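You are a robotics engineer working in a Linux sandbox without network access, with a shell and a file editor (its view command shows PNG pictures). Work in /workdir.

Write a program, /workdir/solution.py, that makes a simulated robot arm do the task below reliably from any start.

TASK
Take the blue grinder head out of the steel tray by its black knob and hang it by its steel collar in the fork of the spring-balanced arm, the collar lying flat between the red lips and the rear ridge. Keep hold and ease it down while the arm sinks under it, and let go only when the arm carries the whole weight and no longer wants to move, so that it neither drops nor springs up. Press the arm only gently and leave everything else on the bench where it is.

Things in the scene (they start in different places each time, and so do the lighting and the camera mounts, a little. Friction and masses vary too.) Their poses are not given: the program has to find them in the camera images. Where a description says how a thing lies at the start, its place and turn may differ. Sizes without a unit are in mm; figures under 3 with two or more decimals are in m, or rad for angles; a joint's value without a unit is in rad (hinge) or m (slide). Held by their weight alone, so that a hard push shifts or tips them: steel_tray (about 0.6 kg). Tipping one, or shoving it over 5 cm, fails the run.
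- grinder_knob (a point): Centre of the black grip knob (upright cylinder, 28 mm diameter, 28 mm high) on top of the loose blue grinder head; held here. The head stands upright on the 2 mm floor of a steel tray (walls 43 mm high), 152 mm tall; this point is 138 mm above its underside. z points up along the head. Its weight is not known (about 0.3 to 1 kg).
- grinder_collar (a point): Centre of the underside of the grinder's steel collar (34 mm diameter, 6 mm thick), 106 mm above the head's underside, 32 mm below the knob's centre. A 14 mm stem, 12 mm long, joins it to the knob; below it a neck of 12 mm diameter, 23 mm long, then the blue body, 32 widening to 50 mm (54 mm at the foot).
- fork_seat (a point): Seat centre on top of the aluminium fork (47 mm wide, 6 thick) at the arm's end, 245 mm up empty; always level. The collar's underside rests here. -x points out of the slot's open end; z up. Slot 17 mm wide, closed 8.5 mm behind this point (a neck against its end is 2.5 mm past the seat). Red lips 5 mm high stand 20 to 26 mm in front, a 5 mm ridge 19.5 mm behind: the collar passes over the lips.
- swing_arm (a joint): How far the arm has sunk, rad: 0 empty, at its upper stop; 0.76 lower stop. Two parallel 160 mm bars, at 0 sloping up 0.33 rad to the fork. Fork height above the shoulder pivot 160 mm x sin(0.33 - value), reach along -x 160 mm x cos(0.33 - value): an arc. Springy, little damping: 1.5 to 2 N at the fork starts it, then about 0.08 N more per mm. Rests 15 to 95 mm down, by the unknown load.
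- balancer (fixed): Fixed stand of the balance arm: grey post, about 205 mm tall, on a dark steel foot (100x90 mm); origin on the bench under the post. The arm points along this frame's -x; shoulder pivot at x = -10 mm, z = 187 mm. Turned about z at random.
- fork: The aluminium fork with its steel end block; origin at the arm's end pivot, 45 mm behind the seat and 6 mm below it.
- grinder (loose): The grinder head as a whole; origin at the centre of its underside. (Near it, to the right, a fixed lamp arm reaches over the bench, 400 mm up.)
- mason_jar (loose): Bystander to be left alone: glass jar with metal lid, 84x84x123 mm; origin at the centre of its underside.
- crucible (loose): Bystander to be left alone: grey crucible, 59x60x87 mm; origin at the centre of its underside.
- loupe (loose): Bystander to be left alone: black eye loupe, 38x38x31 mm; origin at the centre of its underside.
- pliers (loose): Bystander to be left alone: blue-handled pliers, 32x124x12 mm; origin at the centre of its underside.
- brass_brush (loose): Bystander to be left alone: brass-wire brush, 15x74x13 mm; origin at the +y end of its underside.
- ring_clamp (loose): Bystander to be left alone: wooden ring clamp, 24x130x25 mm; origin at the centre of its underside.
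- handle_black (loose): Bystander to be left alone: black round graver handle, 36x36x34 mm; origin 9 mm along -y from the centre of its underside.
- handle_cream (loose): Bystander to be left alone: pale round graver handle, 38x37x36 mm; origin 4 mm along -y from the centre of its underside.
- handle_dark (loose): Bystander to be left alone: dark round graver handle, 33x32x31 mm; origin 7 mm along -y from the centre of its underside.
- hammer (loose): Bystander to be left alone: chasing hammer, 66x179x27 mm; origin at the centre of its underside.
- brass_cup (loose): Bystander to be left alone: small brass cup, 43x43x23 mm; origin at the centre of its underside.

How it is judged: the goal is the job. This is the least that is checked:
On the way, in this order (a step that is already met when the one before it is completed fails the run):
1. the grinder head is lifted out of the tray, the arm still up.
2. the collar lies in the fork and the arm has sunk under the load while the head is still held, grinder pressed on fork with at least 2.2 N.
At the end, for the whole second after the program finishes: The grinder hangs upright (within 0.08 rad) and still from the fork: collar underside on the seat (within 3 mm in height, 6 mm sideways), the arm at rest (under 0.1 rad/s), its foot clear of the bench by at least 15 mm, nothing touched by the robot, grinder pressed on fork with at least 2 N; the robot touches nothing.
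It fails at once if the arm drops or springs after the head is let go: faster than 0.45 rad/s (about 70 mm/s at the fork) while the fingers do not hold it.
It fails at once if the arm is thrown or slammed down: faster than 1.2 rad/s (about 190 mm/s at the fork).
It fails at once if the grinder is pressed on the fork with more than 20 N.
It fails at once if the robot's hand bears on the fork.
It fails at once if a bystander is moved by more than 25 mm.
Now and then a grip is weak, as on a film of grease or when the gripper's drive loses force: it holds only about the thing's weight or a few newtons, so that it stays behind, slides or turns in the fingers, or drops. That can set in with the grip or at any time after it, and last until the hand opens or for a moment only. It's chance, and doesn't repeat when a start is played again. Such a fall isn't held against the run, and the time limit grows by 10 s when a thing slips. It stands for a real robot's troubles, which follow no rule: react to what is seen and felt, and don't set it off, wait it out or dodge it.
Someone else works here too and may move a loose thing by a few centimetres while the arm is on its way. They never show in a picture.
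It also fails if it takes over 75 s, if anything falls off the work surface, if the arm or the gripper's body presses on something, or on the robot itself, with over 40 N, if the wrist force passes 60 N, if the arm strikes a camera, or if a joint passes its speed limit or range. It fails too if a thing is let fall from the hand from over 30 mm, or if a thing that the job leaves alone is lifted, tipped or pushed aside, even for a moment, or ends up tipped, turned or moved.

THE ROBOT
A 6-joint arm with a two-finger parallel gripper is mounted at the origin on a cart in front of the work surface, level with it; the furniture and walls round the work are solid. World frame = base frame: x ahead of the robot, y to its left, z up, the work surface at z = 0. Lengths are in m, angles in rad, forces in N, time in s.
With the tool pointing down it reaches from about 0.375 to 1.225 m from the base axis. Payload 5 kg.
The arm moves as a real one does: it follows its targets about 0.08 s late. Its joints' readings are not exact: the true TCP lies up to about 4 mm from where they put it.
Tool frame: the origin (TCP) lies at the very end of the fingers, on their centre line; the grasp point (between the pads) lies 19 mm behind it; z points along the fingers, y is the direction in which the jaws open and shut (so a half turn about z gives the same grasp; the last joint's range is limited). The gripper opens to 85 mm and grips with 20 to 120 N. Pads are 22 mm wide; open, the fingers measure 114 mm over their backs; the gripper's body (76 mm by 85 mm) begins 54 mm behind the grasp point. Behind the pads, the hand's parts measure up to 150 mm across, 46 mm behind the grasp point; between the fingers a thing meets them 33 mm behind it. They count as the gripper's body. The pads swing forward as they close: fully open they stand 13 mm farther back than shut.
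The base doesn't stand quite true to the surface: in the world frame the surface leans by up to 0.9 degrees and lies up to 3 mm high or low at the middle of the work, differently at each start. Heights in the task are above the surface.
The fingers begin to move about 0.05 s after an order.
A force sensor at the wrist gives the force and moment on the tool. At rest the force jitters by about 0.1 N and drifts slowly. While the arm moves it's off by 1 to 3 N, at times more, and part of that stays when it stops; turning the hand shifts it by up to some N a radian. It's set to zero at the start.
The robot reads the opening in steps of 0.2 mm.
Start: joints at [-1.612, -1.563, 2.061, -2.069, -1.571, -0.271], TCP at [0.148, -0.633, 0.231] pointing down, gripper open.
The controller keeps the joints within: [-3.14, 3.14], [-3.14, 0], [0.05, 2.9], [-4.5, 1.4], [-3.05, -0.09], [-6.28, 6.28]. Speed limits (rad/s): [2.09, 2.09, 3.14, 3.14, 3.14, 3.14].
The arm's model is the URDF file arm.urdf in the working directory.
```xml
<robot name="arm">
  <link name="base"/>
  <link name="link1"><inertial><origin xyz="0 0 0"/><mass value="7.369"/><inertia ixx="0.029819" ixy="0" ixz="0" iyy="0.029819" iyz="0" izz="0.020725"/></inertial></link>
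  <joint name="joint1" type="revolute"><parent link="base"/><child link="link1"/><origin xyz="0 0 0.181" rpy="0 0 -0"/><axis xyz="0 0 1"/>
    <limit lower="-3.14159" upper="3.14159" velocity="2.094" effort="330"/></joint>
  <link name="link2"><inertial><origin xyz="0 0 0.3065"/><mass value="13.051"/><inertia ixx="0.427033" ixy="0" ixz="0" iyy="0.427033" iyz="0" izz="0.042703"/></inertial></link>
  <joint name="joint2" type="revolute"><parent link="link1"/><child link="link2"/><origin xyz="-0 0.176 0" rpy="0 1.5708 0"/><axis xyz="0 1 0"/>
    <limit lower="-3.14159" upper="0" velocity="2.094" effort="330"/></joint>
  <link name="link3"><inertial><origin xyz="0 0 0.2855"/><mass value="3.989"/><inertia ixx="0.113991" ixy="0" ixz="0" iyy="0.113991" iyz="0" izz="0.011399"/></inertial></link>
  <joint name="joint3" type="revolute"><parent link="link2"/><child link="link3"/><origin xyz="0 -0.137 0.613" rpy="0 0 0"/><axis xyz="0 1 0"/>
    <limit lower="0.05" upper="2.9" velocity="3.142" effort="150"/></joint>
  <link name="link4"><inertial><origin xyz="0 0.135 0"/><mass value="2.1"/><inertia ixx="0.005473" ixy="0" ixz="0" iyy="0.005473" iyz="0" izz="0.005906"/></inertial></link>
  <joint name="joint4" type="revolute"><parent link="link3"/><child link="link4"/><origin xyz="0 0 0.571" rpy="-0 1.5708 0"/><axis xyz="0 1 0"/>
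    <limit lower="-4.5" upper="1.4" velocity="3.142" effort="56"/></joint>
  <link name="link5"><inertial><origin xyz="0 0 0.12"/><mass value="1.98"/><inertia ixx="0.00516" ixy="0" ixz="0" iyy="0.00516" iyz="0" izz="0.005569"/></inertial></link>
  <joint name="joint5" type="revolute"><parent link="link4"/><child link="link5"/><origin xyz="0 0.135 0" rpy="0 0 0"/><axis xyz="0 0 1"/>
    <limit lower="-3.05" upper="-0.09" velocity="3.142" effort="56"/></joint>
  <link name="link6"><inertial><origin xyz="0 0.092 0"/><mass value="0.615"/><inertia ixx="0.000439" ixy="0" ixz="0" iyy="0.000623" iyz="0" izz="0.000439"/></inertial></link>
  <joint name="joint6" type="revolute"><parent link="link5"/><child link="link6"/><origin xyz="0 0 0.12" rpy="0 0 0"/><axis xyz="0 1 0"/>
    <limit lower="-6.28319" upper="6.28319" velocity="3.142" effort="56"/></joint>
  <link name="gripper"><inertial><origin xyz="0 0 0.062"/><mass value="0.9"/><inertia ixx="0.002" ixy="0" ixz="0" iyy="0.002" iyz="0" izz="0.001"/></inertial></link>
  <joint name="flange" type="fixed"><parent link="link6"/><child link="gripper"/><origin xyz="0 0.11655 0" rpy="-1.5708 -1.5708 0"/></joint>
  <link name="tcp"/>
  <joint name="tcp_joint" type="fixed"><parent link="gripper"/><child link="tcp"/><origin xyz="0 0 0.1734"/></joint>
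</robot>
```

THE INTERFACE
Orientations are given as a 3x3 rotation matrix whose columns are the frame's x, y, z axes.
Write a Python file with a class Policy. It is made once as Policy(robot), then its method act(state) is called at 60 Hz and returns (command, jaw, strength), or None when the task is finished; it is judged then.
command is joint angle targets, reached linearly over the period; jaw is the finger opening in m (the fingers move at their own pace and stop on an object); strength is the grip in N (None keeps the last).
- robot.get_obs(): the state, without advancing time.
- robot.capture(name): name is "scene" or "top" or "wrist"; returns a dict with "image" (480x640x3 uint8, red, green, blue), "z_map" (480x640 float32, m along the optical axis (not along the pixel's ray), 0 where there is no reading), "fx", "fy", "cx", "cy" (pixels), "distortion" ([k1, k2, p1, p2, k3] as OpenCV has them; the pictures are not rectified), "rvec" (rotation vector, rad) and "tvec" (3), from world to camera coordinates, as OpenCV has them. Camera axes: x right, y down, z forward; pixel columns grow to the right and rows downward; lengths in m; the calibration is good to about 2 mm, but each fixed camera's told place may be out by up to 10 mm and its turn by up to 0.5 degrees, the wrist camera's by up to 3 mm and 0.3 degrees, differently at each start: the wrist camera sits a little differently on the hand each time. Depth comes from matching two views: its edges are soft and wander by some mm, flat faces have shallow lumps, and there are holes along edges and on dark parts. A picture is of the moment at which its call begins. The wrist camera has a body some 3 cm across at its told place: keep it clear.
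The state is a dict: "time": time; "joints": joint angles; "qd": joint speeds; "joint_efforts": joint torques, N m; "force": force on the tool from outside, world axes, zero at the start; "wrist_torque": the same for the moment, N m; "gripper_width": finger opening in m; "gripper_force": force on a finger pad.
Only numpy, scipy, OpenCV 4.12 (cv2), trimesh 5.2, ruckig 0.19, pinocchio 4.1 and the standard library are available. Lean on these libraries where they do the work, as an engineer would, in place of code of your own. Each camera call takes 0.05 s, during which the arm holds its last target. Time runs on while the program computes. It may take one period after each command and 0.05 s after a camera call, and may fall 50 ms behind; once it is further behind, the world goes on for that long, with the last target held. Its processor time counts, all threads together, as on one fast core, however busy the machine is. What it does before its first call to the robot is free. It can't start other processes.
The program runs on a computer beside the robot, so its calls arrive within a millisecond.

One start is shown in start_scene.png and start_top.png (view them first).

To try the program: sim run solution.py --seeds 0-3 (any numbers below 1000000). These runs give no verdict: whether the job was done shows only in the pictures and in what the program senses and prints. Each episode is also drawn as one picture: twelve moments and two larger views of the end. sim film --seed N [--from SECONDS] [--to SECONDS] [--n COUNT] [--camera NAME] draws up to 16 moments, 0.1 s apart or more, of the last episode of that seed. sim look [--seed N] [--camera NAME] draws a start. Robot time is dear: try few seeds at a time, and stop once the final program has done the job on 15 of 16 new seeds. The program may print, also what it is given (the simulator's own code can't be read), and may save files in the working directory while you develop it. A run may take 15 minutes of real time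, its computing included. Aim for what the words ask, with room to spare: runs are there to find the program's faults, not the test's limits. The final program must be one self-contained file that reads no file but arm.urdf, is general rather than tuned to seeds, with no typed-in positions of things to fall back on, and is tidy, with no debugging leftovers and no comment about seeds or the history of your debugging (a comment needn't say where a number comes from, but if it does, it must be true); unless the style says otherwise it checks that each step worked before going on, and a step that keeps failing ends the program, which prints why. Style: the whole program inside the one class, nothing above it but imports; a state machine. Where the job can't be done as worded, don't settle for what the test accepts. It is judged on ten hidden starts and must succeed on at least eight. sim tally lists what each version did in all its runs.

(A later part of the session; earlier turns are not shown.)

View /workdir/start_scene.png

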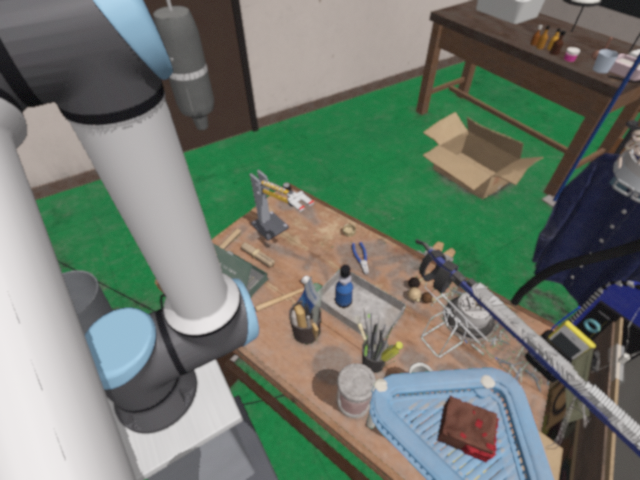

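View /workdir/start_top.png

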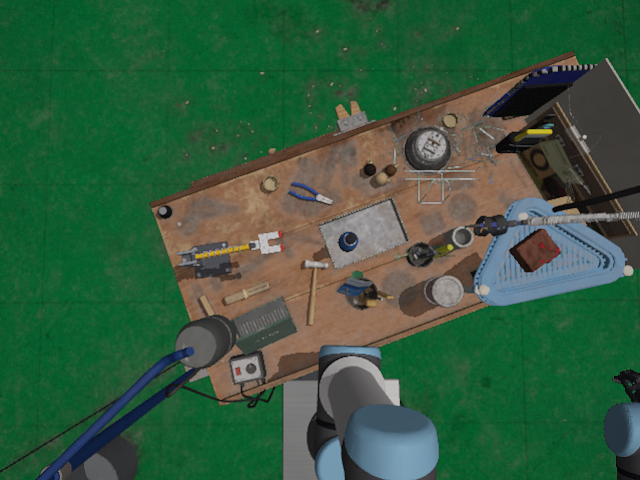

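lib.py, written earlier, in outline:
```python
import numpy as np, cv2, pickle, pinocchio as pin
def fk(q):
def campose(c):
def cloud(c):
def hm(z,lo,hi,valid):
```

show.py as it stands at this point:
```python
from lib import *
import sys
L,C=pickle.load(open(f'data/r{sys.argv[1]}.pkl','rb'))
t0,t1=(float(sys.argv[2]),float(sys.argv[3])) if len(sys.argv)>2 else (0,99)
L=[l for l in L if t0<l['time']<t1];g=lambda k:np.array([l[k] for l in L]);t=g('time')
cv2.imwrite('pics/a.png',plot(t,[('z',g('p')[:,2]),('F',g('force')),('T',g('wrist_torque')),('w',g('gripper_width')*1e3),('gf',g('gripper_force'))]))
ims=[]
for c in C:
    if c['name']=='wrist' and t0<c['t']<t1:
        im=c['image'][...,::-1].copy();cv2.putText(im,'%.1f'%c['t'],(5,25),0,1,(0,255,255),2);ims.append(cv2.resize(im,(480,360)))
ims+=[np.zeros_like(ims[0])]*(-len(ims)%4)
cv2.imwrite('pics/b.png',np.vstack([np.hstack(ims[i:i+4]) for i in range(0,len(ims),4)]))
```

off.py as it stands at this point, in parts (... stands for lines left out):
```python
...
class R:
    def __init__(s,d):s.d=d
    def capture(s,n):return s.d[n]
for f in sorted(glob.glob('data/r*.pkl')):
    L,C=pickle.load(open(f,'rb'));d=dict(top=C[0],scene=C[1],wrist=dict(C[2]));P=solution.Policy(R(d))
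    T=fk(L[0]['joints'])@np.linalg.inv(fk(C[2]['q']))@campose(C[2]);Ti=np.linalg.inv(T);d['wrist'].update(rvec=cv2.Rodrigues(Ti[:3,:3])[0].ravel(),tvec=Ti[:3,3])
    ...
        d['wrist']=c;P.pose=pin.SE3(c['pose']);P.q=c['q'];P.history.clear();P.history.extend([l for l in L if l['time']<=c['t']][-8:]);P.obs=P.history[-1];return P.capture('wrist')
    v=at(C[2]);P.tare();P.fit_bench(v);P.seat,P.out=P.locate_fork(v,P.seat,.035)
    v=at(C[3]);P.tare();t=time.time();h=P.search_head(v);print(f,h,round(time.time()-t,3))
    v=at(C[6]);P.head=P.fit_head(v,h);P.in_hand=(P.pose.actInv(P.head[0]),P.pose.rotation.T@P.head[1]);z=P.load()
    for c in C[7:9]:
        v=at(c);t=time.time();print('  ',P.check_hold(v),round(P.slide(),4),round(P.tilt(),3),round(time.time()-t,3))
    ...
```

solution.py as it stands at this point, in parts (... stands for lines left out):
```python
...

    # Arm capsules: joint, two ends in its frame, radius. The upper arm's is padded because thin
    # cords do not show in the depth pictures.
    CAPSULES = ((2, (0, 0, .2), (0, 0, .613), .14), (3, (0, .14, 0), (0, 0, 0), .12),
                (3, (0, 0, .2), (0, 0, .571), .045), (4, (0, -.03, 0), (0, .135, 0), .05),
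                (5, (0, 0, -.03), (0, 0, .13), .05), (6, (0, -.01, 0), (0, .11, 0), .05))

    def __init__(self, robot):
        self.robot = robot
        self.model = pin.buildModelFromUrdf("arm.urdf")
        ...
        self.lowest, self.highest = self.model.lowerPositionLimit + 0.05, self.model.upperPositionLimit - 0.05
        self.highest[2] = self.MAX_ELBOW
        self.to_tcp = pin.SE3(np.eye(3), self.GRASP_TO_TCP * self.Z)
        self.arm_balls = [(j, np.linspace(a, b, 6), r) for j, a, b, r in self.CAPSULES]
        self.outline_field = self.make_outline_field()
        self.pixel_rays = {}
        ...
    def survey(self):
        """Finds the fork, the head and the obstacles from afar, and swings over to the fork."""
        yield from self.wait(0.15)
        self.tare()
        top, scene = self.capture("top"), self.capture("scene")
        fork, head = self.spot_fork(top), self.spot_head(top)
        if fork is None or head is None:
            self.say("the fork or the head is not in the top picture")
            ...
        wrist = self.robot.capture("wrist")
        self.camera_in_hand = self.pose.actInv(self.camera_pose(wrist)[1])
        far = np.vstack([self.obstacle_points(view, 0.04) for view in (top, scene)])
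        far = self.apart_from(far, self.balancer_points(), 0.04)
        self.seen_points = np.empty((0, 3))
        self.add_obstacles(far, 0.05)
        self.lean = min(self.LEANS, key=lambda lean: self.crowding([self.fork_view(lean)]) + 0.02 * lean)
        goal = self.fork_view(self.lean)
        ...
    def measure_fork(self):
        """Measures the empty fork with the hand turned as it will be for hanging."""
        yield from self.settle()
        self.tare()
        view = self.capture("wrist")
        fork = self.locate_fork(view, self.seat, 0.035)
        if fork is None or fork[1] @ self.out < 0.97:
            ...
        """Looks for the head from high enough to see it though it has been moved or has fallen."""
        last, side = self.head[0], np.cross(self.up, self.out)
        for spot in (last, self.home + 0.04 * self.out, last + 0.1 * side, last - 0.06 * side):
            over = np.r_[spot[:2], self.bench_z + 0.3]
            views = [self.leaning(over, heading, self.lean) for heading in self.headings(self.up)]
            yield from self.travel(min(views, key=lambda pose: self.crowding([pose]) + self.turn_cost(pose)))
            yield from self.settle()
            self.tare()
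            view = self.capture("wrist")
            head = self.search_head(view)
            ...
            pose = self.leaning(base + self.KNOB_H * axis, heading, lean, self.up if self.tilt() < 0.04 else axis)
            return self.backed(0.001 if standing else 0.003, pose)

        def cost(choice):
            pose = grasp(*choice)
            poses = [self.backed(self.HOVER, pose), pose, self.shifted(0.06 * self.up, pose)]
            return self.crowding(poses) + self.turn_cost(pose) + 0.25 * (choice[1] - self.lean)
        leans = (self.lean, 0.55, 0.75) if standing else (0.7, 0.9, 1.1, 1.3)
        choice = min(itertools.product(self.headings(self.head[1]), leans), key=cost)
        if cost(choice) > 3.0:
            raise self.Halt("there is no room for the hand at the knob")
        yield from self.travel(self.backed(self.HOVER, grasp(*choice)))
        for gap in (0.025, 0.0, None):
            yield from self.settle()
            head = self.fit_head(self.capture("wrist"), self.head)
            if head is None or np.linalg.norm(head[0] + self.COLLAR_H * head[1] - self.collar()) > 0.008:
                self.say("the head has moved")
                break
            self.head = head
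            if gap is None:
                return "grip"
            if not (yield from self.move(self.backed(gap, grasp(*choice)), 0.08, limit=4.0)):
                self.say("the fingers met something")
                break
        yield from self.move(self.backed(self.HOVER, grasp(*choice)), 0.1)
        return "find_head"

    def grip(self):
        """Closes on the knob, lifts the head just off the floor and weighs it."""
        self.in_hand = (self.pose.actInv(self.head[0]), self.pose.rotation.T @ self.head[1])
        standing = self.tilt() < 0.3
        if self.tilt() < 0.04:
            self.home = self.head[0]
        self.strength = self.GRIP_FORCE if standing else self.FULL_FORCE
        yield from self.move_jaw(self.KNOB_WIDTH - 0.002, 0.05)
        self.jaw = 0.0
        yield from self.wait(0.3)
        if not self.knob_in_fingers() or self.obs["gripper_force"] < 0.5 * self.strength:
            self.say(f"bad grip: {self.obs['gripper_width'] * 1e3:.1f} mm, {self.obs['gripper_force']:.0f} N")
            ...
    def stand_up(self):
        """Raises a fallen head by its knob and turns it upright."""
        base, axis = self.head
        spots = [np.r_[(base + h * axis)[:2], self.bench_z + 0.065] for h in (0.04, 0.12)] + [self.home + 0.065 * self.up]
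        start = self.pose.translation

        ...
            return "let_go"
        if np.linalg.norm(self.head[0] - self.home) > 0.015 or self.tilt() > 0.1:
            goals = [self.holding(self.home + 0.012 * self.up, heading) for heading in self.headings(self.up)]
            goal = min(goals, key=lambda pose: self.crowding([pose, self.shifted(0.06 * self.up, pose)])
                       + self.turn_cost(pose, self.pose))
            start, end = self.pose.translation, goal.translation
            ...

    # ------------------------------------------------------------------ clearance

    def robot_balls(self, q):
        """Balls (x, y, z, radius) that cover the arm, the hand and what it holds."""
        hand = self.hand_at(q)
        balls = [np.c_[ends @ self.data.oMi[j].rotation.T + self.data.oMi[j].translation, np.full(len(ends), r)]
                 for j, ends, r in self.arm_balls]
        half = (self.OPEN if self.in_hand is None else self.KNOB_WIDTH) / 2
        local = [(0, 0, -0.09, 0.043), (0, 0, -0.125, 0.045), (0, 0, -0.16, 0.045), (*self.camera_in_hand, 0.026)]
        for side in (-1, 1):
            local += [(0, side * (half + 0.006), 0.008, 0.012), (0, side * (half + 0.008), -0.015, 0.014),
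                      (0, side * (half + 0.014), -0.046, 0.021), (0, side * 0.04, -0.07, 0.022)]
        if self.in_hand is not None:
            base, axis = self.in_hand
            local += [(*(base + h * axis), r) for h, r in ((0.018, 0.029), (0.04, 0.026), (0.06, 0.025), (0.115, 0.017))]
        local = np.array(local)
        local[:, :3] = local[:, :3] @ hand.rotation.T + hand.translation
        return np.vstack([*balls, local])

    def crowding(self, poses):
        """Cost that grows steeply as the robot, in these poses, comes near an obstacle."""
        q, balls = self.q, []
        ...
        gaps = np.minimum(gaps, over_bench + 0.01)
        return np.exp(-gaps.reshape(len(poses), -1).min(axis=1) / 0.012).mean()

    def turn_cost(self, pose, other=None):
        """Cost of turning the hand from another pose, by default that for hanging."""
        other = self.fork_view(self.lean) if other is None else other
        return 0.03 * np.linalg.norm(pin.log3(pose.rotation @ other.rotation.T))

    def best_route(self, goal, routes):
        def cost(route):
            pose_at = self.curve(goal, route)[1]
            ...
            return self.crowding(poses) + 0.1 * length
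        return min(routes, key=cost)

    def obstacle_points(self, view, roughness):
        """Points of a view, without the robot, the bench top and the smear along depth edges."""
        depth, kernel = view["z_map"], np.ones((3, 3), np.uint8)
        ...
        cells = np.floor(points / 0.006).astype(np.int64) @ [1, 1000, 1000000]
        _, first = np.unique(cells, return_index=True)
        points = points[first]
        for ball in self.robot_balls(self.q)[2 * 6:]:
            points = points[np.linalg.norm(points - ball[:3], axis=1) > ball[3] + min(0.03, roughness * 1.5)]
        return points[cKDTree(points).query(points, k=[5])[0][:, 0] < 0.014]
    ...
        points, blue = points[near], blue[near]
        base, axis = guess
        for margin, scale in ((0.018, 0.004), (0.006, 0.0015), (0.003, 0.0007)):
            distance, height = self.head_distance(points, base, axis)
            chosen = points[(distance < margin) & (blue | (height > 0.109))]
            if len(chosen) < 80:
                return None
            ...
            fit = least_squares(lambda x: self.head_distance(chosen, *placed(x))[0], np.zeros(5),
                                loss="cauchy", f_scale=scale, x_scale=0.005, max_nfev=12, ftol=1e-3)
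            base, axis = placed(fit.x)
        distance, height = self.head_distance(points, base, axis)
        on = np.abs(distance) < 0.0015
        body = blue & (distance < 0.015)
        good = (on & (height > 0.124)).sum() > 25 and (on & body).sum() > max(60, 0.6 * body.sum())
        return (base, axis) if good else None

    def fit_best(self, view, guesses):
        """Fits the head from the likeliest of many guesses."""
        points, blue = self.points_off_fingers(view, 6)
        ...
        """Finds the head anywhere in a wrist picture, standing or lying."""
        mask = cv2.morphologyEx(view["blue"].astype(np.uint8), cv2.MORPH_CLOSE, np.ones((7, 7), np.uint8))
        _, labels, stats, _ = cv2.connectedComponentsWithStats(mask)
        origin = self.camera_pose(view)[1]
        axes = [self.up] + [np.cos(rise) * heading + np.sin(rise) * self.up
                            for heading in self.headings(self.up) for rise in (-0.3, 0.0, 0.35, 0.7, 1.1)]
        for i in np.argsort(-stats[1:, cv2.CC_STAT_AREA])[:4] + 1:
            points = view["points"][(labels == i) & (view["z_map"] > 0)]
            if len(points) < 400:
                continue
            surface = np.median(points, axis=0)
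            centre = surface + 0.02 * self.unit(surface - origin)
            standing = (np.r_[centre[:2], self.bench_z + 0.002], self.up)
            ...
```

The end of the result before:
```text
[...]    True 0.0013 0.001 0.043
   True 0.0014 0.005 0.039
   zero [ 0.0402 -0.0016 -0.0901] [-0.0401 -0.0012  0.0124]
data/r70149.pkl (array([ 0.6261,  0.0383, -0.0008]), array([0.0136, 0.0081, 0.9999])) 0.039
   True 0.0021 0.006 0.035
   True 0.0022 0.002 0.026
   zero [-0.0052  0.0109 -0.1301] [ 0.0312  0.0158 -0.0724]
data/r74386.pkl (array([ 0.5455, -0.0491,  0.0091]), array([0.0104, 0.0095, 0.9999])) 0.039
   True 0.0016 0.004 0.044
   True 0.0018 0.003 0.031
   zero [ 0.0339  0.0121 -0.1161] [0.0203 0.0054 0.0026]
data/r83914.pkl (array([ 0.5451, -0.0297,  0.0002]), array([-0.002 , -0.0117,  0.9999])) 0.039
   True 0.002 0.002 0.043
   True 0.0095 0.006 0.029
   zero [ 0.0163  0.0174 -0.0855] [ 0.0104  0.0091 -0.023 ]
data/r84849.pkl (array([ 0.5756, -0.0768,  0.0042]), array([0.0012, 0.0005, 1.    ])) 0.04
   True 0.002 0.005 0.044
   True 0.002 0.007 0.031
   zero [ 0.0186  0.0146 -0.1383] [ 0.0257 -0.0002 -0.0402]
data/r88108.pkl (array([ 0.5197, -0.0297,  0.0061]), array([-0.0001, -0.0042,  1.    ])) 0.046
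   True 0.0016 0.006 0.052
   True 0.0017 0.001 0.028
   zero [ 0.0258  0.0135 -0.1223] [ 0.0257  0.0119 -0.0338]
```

```bash
cd /workdir; python3 - <<'E'
s=open('solution.py').read()
a='''        for gap in (0.025, 0.0, None):
            yield from self.settle()
'''
assert a in s
s=s.replace(a,a+'''            if gap:
                self.tare()
''')
open('solution.py','w').write(s)
s=open('off.py').read()
s=s.replace("    v=at(C[6]);","    at(C[4]);P.tare()\n    v=at(C[6]);")
open('off.py','w').write(s)
E
python3 off.py | grep zero
cat > tiptail.py <<'E'

Base2=Policy
class Policy(Base2):
    tipped=False
    def grip(s):
        if s.tipped: return (yield from super().grip())
        s.tipped=True
        ang=ANGLES.get(s._id,0.)
        d=np.array([np.cos(ang),np.sin(ang),0]);p0=s.pose
        yield from s.move(s.backed(.06),.2)
        s.jaw=0.
        yield from s.move(s.shifted(-.045*d+[0,0,.05],p0),.2)
        yield from s.move(s.shifted(-.045*d+[0,0,.008],p0),.2)
        yield from s.move(s.shifted(.065*d+[0,0,.008],p0),.15)
        yield from s.move(s.shifted([0,0,.05]),.2)
        s.jaw=s.OPEN
        s.say('tipped')
        return 'find_head'
ANGLES={84849:2.0,93314:-1.25,74386:0.3}
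E
cat solution.py devtail.py tiptail.py > tip.py; sim run tip.py --seeds 1,2,16
```

```text
   zero [ 0.0384 -0.0081 -0.0216] [-0.055   0.0029 -0.0018]
   zero [ 0.026  -0.     -0.0258] [ 0.0065  0.0015 -0.0198]
   zero [ 0.0364  0.0074 -0.0558] [ 0.005  -0.      0.0001]
   zero [ 0.0235  0.014  -0.0219] [-0.0114  0.0121 -0.0135]
   zero [ 0.0253  0.0064 -0.0188] [ 0.007  -0.0034 -0.0183]
   zero [ 0.0191  0.0046 -0.0271] [ 0.0128  0.0075 -0.0192]
seed 1: stopped at 34.75 s: the arm or the gripper's body pressed on something with over 40 N (arm wrist1 on lamp_arm c0) (34.75 s, 0.66 s of it while the program computed)
  peaks (forces smoothed over 0.04 s; joint_speed as a share of its limit): {'wrist_N': 15.74, 'joint_speed': 0.36}
  printed:
    id 84849
      3.9 s  fork seat at [0.4997 0.1384 0.2474]
      6.5 s  head at [ 0.5755 -0.0771  0.0042], tilted 0.00 rad
     15.9 s  tipped
     18.0 s  head at [ 0.5559 -0.051   0.0327], tilted 1.28 rad
     21.2 s  the head has moved
     23.7 s  head at [ 0.5608 -0.0605  0.0297], tilted 1.29 rad
seed 2: ran (18.21 s, 0.44 s of it while the program computed)
  peaks (forces smoothed over 0.04 s; joint_speed as a share of its limit): {'wrist_N': 3.68, 'joint_speed': 0.37}
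  printed:
    id 93314
      4.0 s  fork seat at [0.489  0.1634 0.2459]
      6.5 s  head at [ 0.5572 -0.0324  0.0008], tilted 0.00 rad
     15.3 s  tipped
     16.7 s  head at [ 0.5724 -0.1043  0.036 ], tilted 1.73 rad
     16.7 s  STOPPED in reach: there is no room for the hand at the knob
seed 16: stopped at 33.48 s: the arm or the gripper's body pressed on something with over 40 N (arm forearm on lamp_arm c0) (33.48 s, 0.73 s of it while the program computed)
  peaks (forces smoothed over 0.04 s; joint_speed as a share of its limit): {'wrist_N': 5.67, 'joint_speed': 0.39}
  printed:
    id 74386
      4.0 s  fork seat at [0.4292 0.1989 0.2503]
      6.8 s  head at [ 0.5447 -0.0493  0.0092], tilted 0.01 rad
     16.0 s  tipped
     18.2 s  head at [ 0.5245 -0.0653  0.0352], tilted 1.34 rad
     22.1 s  the fingers met something
     25.5 s  head at [ 0.5247 -0.0647  0.0358], tilted 1.35 rad
seed 1 drawn, picture: /workdir/pics/film_17_1.png
seed 2 drawn, picture: /workdir/pics/film_17_2.png
seed 16 drawn, picture: /workdir/pics/film_17_16.png
3 run
```

View /workdir/pics/film_17_1.png

View /workdir/pics/film_17_2.png

View /workdir/pics/film_17_16.png

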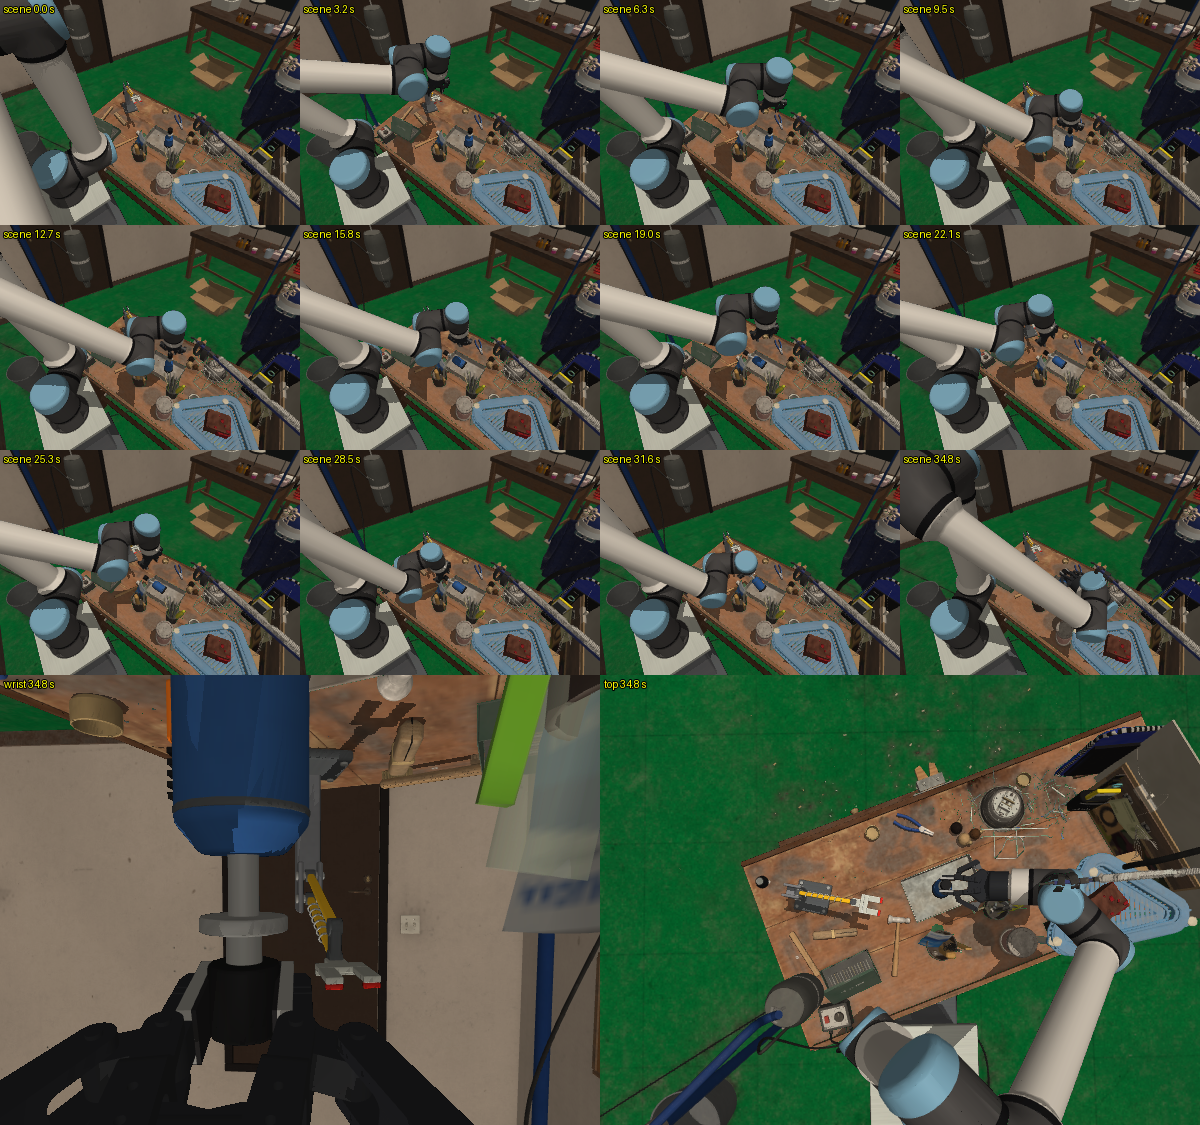

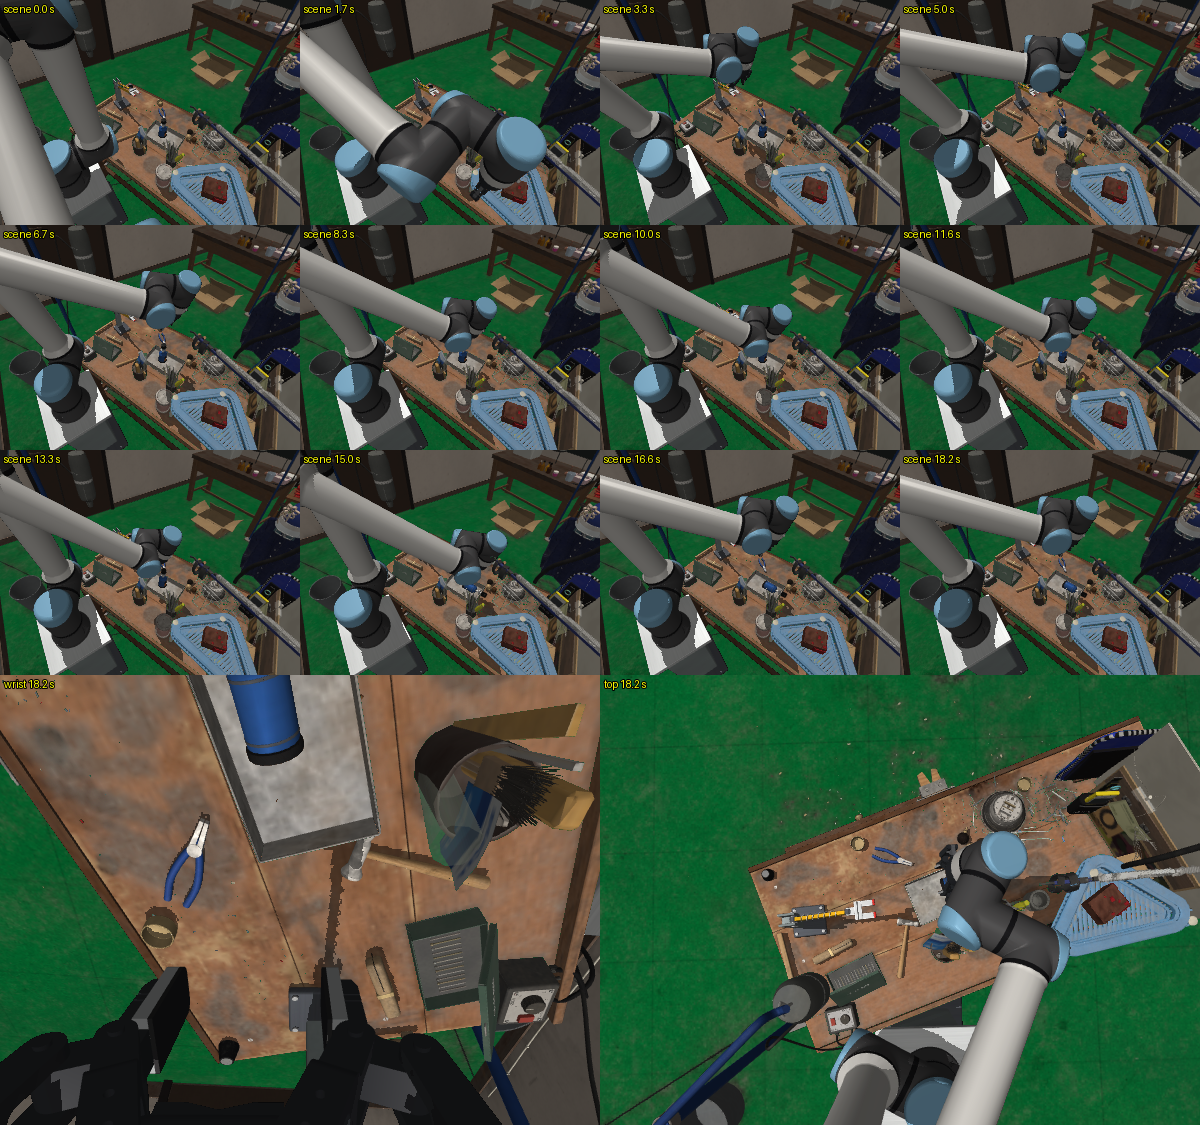

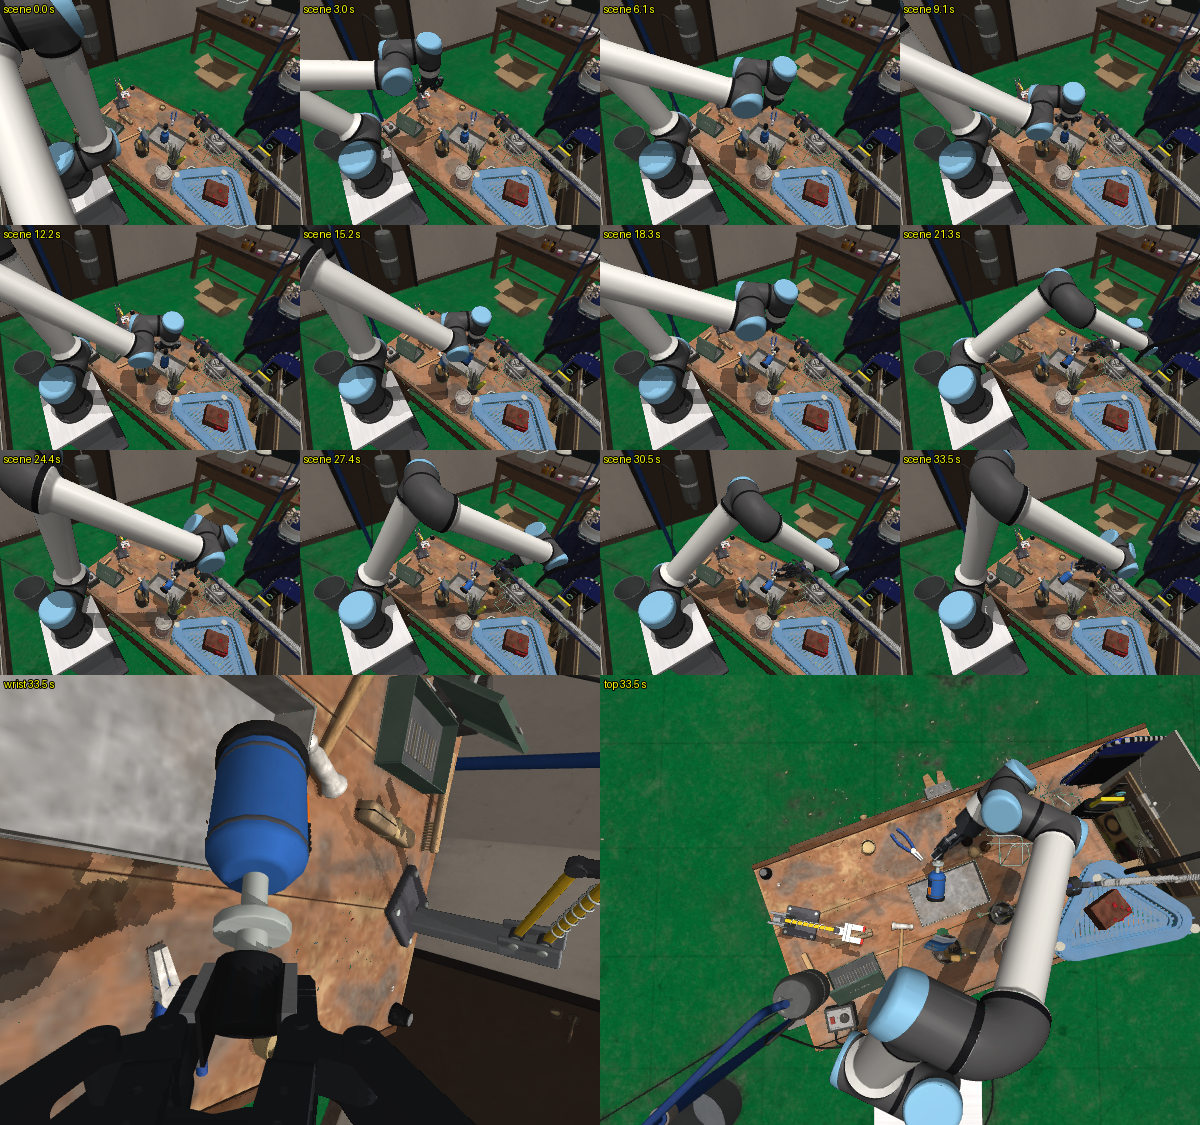

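```bash
cd /workdir; cat > edit2.py <<'E'
exec(open('edit.py').read().split("rep('''")[0])
rep('''[(j, np.linspace(a, b, 6), r) for j, a, b, r in self.CAPSULES]''','''[(j, np.linspace(a, b, int(np.linalg.norm(np.subtract(a, b)) / (0.7 * r)) + 2), r)
                          for j, a, b, r in self.CAPSULES]''')
between("    CAPSULES =","    def __init__",'''    CAPSULES = ((2, (0, 0, .2), (0, 0, .613), .13), (3, (0, .14, 0), (0, 0, 0), .11),
                (3, (0, 0, .1), (0, 0, .571), .055), (4, (0, -.035, 0), (0, .135, 0), .058),
                (5, (0, 0, -.03), (0, 0, .13), .056), (6, (0, -.015, 0), (0, .11, 0), .056))

''')
rep("for ball in self.robot_balls(self.q)[2 * 6:]:","for ball in self.robot_balls(self.q, self.arm_balls[2:]):")
rep('''    def robot_balls(self, q):
        """Balls (x, y, z, radius) that cover the arm, the hand and what it holds."""''','''    def robot_balls(self, q, links, in_hand=None):
        """Balls (x, y, z, radius) that cover these links, the hand and what it holds."""''')
rep("for j, ends, r in self.arm_balls]","for j, ends, r in links]")
rep('''        if self.in_hand is not None:
            base, axis = self.in_hand
            local +=''','''        if in_hand is not None:
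            base, axis = in_hand
            local +=''')
between("    def crowding","    def turn_cost",'''    def gaps(self, poses, in_hand=None):
        """The robot's least distance from an obstacle in each of these poses."""
        q, balls = self.q, []
        for pose in poses:
            q = self.solve(pose, q)
            if q is None:
                return np.full(len(poses), -1.0)
            balls.append(self.robot_balls(q, self.arm_balls, in_hand))
        balls = np.vstack(balls)
        distances = self.obstacles.query(balls[:, :3], eps=0.05, distance_upper_bound=0.17)[0]
        distances = np.minimum(distances, balls[:, 2] - self.bench_z + 0.01)
        return (distances - balls[:, 3]).reshape(len(poses), -1).min(axis=1)

    def crowding(self, poses):
        """Cost that grows steeply as the robot or its load, in these poses, nears an obstacle."""
        return np.exp(-self.gaps(poses, self.in_hand) / 0.012).mean()

    def along(self, goal, route):
        pose_at = self.curve(goal, route)[1]
        count = 14 + int(5 * np.linalg.norm(pin.log3(goal.rotation @ self.pose.rotation.T)))
        return [pose_at(u) for u in np.linspace(0.06, 1.0, count)]

''')
between("    def best_route","    def obstacle_points",'''    def best_way(self, ways):
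        """The clearest of some (goal, route) pairs; halts if even that is blocked."""
        def cost(way):
            poses = self.along(*way)
            length = np.linalg.norm(np.diff([pose.translation for pose in poses], axis=0), axis=1).sum()
            return self.crowding(poses) + 0.1 * length + self.turn_cost(way[0], self.pose)
        for way in sorted(ways, key=cost)[:5]:
            if self.gaps(self.along(*way)).min() > -0.015:
                return way
        raise self.Halt("there is no clear way for the arm")

    def best_route(self, goal, routes):
        return self.best_way([(goal, route) for route in routes])[1]

''')
rep('''        far = self.apart_from(far, self.balancer_points(), 0.04)
''','''        far = self.apart_from(far, self.balancer_points(), 0.04)
        far = np.vstack([far, far[far[:, 2] > 0.3] - 0.035 * self.Z])   # hidden undersides
''')
between("            over = np.r_[spot","            yield from self.settle()",'''            over = np.r_[spot[:2], self.bench_z + 0.3]
            views = [(self.leaning(over + (0.02 + 0.1 * lean) * heading, heading, lean), lean)
                     for heading in self.headings(self.up) for lean in (0.0, self.lean)]
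            yield from self.travel(min(views, key=lambda v: self.crowding(v[:1]) + self.turn_cost(v[0]) + 0.1 * v[1])[0])
''')
between("        def cost(choice):","    def grip(self)",'''        def cost(choice):
            pose = grasp(*choice)
            poses = [self.backed(self.HOVER, pose), self.backed(0.03, pose), pose, self.shifted(0.06 * self.up, pose)]
            if standing:
                return self.crowding(poses) + self.turn_cost(pose) + 0.25 * (choice[1] - self.lean)
            return self.crowding(poses) + 0.3 * (1 + pose.rotation[2, 2]) + 0.4 * choice[1]
        leans = (self.lean, 0.55, 0.75) if standing else (0.5, 0.7, 0.9, 1.1, 1.3)
        choice = min(itertools.product(self.headings(self.head[1]), leans), key=cost)
        if self.gaps([grasp(*choice)])[0] < -0.008:
            raise self.Halt("there is no room for the hand at the knob")
        yield from self.travel(self.backed(self.HOVER, grasp(*choice)))
        for gap in (0.025, 0.0, None):
            yield from self.settle()
            if gap:
                self.tare()
            view = self.capture("wrist")
            head = self.fit_head(view, self.head) or self.search_head(view)
            if head is None or np.linalg.norm(head[0] + self.COLLAR_H * head[1] - self.collar()) > 0.008:
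                self.say("the head has moved")
                break
            self.head = head
            if gap is None:
                return "grip"
            if not (yield from self.move(self.backed(gap, grasp(*choice)), 0.08, limit=4.0)):
                self.say("the fingers met something")
                break
        yield from self.move(self.backed(self.HOVER, grasp(*choice)), 0.1)
        if head is None:
            return "find_head"
        self.head = head
        self.add_obstacles(self.obstacle_points(view, 0.008), 0.036)
        return "reach"

''')
between("        spots = [np.r_","        yield from self.settle()",'''        spots = [(base + h * axis) * [1, 1, 0] for h in (0.04, 0.13)] + [self.home * [1, 1, 0]]
        goals = [self.holding(spot + (self.bench_z + height) * self.Z, heading)
                 for spot in spots for height in (0.065, 0.11) for heading in self.headings(self.up)]
        goals = sorted(goals, key=lambda pose: self.crowding([pose]) + self.turn_cost(pose, self.pose))[:20]
        start = self.pose.translation
        goal, route = self.best_way([(goal, [start + rise * self.Z, goal.translation + 0.3 * rise * self.Z])
                                     for goal in goals for rise in (0.11, 0.2)])
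        yield from self.move(goal, 0.2, route, limit=20.0, mind_slip=False)
''')
between("            goal = min(goals, key=lambda pose: self.crowding([pose, self.shifted(0.06","            yield from self.settle()",'''            goals = sorted(goals, key=lambda pose: self.crowding([pose]) + self.turn_cost(pose, self.pose))[:4]
            start = self.pose.translation
            goal, route = self.best_way([(goal, [start + ahead * self.out, *(goal.translation + h * self.Z for h in (rise, 0.06))])
                                         for goal in goals for ahead in (0.0, 0.06) for rise in (0.06, 0.11, 0.16)])
            yield from self.move(goal, 0.2, route, limit=8.0, mind_slip=False)
''')
between("        on = np.abs(distance)","    def fit_best",'''        origin = self.camera_pose(view)[1]
        to_knob = self.unit(base + (self.KNOB_H - 0.005) * axis - origin)
        knob = distance[np.linalg.norm(np.cross(points - origin, to_knob), axis=1) < 0.008]
        body = distance[blue & (distance < 0.015)]
        fits = all(len(part) > least and np.mean(np.abs(part) < 0.002) > 0.6 for part, least in ((knob, 10), (body, 60)))
        return (base, axis) if fits and base[2] + self.KNOB_H * axis[2] > self.bench_z + 0.018 else None

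''')
rep('''            distance, height = self.head_distance(points, base, axis)
            chosen''','''            distance, height = self.head_distance(points, base, axis)
            chosen''')
rep('''        distance, height = self.head_distance(points, base, axis)
        origin''','''        distance = self.head_distance(points, base, axis)[0]
        origin''')
open('solution.py','w').write(s)
E
python3 edit2.py; python3 off.py | grep -v zero
cat > off2.py <<'E'
# kinematic dry runs of the recovery from random lying poses, with recorded clouds
from lib import *
import solution,time,sys,glob
class R:
    def __init__(s,d):s.d=d
    def capture(s,n):return s.d[n]
rng=np.random.default_rng(0);res=[]
for f in sorted(glob.glob('data/r*.pkl')):
    L,C=pickle.load(open(f,'rb'));d=dict(top=C[0],scene=C[1],wrist=dict(C[2]));P=solution.Policy(R(d))
    T=fk(L[0]['joints'])@np.linalg.inv(fk(C[2]['q']))@campose(C[2]);Ti=np.linalg.inv(T);d['wrist'].update(rvec=cv2.Rodrigues(Ti[:3,:3])[0].ravel(),tvec=Ti[:3,3])
    for i in range(12): P.act(L[i])
    def at(c):
        d['wrist']=c;P.pose=pin.SE3(c['pose']);P.q=c['q'];P.history.clear();P.history.extend([l for l in L if l['time']<=c['t']][-8:]);P.obs=P.history[-1];return P.capture('wrist')
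    v=at(C[2]);P.tare();P.fit_bench(v);P.seat,P.out=P.locate_fork(v,P.seat,.035);P.add_obstacles(P.obstacle_points(v,.008),.05)
    v=at(C[3]);h0=P.head=P.search_head(v);P.add_obstacles(P.obstacle_points(v,.008),.036);seen=P.seen_points.copy()
    for n in range(6):
        at(C[3]);P.in_hand=None;P.home=h0[0];a=rng.uniform(0,6.28);e=rng.choice([0,.25]);ax=np.array([np.cos(a)*np.cos(e),np.sin(a)*np.cos(e),np.sin(e)])
        b=h0[0]+rng.normal(0,.02,3)+.02*ax;b[2]=P.bench_z+.029;P.head=(b,ax);P.seen_points=seen;P.add_obstacles(np.empty((0,3)),.036)
        P.capture=lambda n:None;P.fit_head=lambda v,g:g
        def ch(v): P.head=(P.pose.act(P.in_hand[0]),P.pose.rotation@P.in_hand[1]);return True
        P.check_hold=ch;P.knob_in_fingers=lambda:True;P.load=lambda:np.zeros(3)
        out=f'{a:.1f} {e}';t=time.time();qs=[]
        try:
            for st in ('reach','stand_up','set_down'):
                g=[];k=0
                for _ in getattr(P,st)():
                    k+=1;qs.append(P.q)
                    if k%3==0: g.append((P.gaps([P.pose])[0],P.gaps([P.pose],P.in_hand)[0]))
                out+=f' | {st} {k/60:.1f}s {np.min(g,axis=0).round(3) if g else ""}'
                if st=='reach': P.in_hand=(P.pose.actInv(P.head[0]),P.pose.rotation.T@P.head[1]);out+=' a=%.1f'%np.arccos(-P.in_hand[1][2])
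            out+=' qd %.2f'%(np.abs(np.diff(qs,axis=0))*60/[2.09,2.09,3.14,3.14,3.14,3.14]).max()
        except P.Halt as ex: out+=f' HALT {st} {ex}'
        print(out,'cpu %.1f'%(time.time()-t));del P.capture,P.fit_head
E
python3 off2.py; python3 show.py 74386 18 34
```

View /workdir/pics/a.png

```text
data/r55144.pkl (array([ 0.5514, -0.0597,  0.0036]), array([-0.0084, -0.0081,  0.9999])) 0.041
   True 0.0013 0.001 0.042
   True 0.0014 0.005 0.03
data/r70149.pkl (array([ 0.6261,  0.0383, -0.0008]), array([0.0136, 0.0081, 0.9999])) 0.038
   True 0.0021 0.006 0.034
   True 0.0022 0.002 0.027
data/r74386.pkl (array([ 0.5455, -0.0491,  0.0091]), array([0.0104, 0.0095, 0.9999])) 0.043
   True 0.0016 0.004 0.042
   True 0.0018 0.003 0.03
data/r83914.pkl (array([ 0.5451, -0.0297,  0.0002]), array([-0.002 , -0.0117,  0.9999])) 0.034
   True 0.002 0.002 0.037
   True 0.0095 0.006 0.027
data/r84849.pkl (array([ 0.5756, -0.0768,  0.0042]), array([0.0012, 0.0005, 1.    ])) 0.031
   True 0.002 0.005 0.034
   True 0.002 0.007 0.028
data/r88108.pkl (array([ 0.5197, -0.0297,  0.0061]), array([-0.0001, -0.0042,  1.    ])) 0.04
   True 0.0016 0.006 0.048
   True 0.0017 0.001 0.028
data/r93314.pkl (array([ 0.5572, -0.0324,  0.0008]), array([-0.0011, -0.0013,  1.    ])) 0.04
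 16.7 s  the knob has left the fingers
   False 0.0008 0.004 0.0
4.0 0.25 HALT reach there is no room for the hand at the knob cpu 0.2
5.7 0.0 HALT reach there is no clear way for the arm cpu 0.6
5.9 0.0 HALT reach there is no room for the hand at the knob cpu 0.3
4.6 0.25 HALT reach there is no room for the hand at the knob cpu 0.3
1.9 0.0 HALT reach there is no room for the hand at the knob cpu 0.2
4.1 0.0 HALT reach there is no room for the hand at the knob cpu 0.2
6.2 0.0 HALT reach there is no clear way for the arm cpu 0.5
0.8 0.25 HALT reach there is no clear way for the arm cpu 0.5
3.1 0.25 | reach 5.5s [0.015 0.015] a=1.1 | stand_up 4.6s [0.023 0.011] | set_down 2.9s [-0.002 -0.002] qd 0.59 cpu 1.8
2.0 0.25 | reach 5.8s [0.024 0.024] a=1.3 | stand_up 3.4s [0.026 0.014] | set_down 2.7s [0.009 0.009] qd 0.34 cpu 1.6
5.6 0.0 | reach 6.0s [-0.014 -0.014] a=0.5 HALT stand_up there is no clear way for the arm cpu 1.2
4.9 0.0 HALT reach there is no room for the hand at the knob cpu 0.2
2.1 0.25 | reach 5.2s [0.024 0.024] a=1.1 | stand_up 3.1s [0.021 0.011] | set_down 2.9s [0.012 0.006] qd 0.25 cpu 1.8
0.3 0.0 | reach 5.7s [-0.004 -0.004] a=0.9 | stand_up 5.3s [-0.013 -0.024] | set_down 2.6s [0.036 0.008] qd 0.30 cpu 2.3
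3.6 0.25 HALT reach there is no room for the hand at the knob cpu 0.2
2.3 0.0 HALT reach there is no clear way for the arm cpu 0.4
2.8 0.0 HALT reach there is no room for the hand at the knob cpu 0.1
2.9 0.25 HALT reach there is no room for the hand at the knob cpu 0.1
4.9 0.0 HALT reach there is no room for the hand at the knob cpu 0.3
0.7 0.0 HALT reach there is no room for the hand at the knob cpu 0.3
0.1 0.0 HALT reach there is no clear way for the arm cpu 0.6
6.1 0.25 HALT reach there is no clear way for the arm cpu 0.6
1.5 0.25 | reach 5.7s [0.019 0.019] a=0.9 | stand_up 4.2s [0.019 0.008] | set_down 2.9s [-0.002 -0.002] qd 0.30 cpu 1.9
2.8 0.25 HALT reach there is no clear way for the arm cpu 0.3
3.9 0.25 | reach 5.9s [-0.004 -0.004] a=0.9 | stand_up 4.3s [-0.001 -0.006] | set_down 2.7s [0.034 0.012] qd 0.49 cpu 1.9
3.2 0.0 HALT reach there is no room for the hand at the knob cpu 0.1
0.4 0.25 | reach 5.6s [0.012 0.012] a=0.9 | stand_up 4.5s [0.001 0.001] | set_down 2.8s [0.022 0.012] qd 0.36 cpu 2.2
1.6 0.0 | reach 5.3s [0.005 0.005] a=1.3 | stand_up 4.5s [0.005 0.005] | set_down 2.7s [-0.003 -0.003] qd 0.25 cpu 2.0
0.8 0.25 | reach 5.0s [-0.002 -0.002] a=1.3 | stand_up 4.2s [-0.002 -0.002] | set_down 2.7s [-0.003 -0.003] qd 0.25 cpu 1.8
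3.5 0.0 HALT reach there is no room for the hand at the knob cpu 0.2
3.9 0.25 | reach 5.5s [-0.002 -0.002] a=0.9 | stand_up 5.2s [0.005 0.005] | set_down 2.6s [0.019 0.013] qd 0.46 cpu 2.2
5.3 0.25 | reach 5.8s [0.008 0.008] a=1.3 | stand_up 4.3s [0.008 0.008] HALT set_down there is no clear way for the arm cpu 2.1
0.3 0.25 HALT reach there is no clear way for the arm cpu 0.6
2.3 0.25 | reach 5.3s [-0.012 -0.012] a=0.5 | stand_up 3.1s [-0.005 -0.005] | set_down 2.9s [-0.002 -0.002] qd 0.35 cpu 1.8
4.4 0.25 HALT reach there is no room for the hand at the knob cpu 0.2
2.4 0.25 HALT reach there is no clear way for the arm cpu 0.3
4.9 0.0 | reach 5.8s [-0.006 -0.006] a=1.3 | stand_up 4.3s [-0.005 -0.005] HALT set_down there is no clear way for the arm cpu 1.9
3.2 0.0 HALT reach there is no room for the hand at the knob cpu 0.1
1.1 0.0 HALT reach there is no room for the hand at the knob cpu 0.2
5.8 0.25 | reach 5.9s [-0.014 -0.014] a=0.5 HALT stand_up there is no clear way for the arm cpu 1.4
0.9 0.0 HALT reach there is no room for the hand at the knob cpu 0.2
5.7 0.25 HALT reach there is no clear way for the arm cpu 0.5
```

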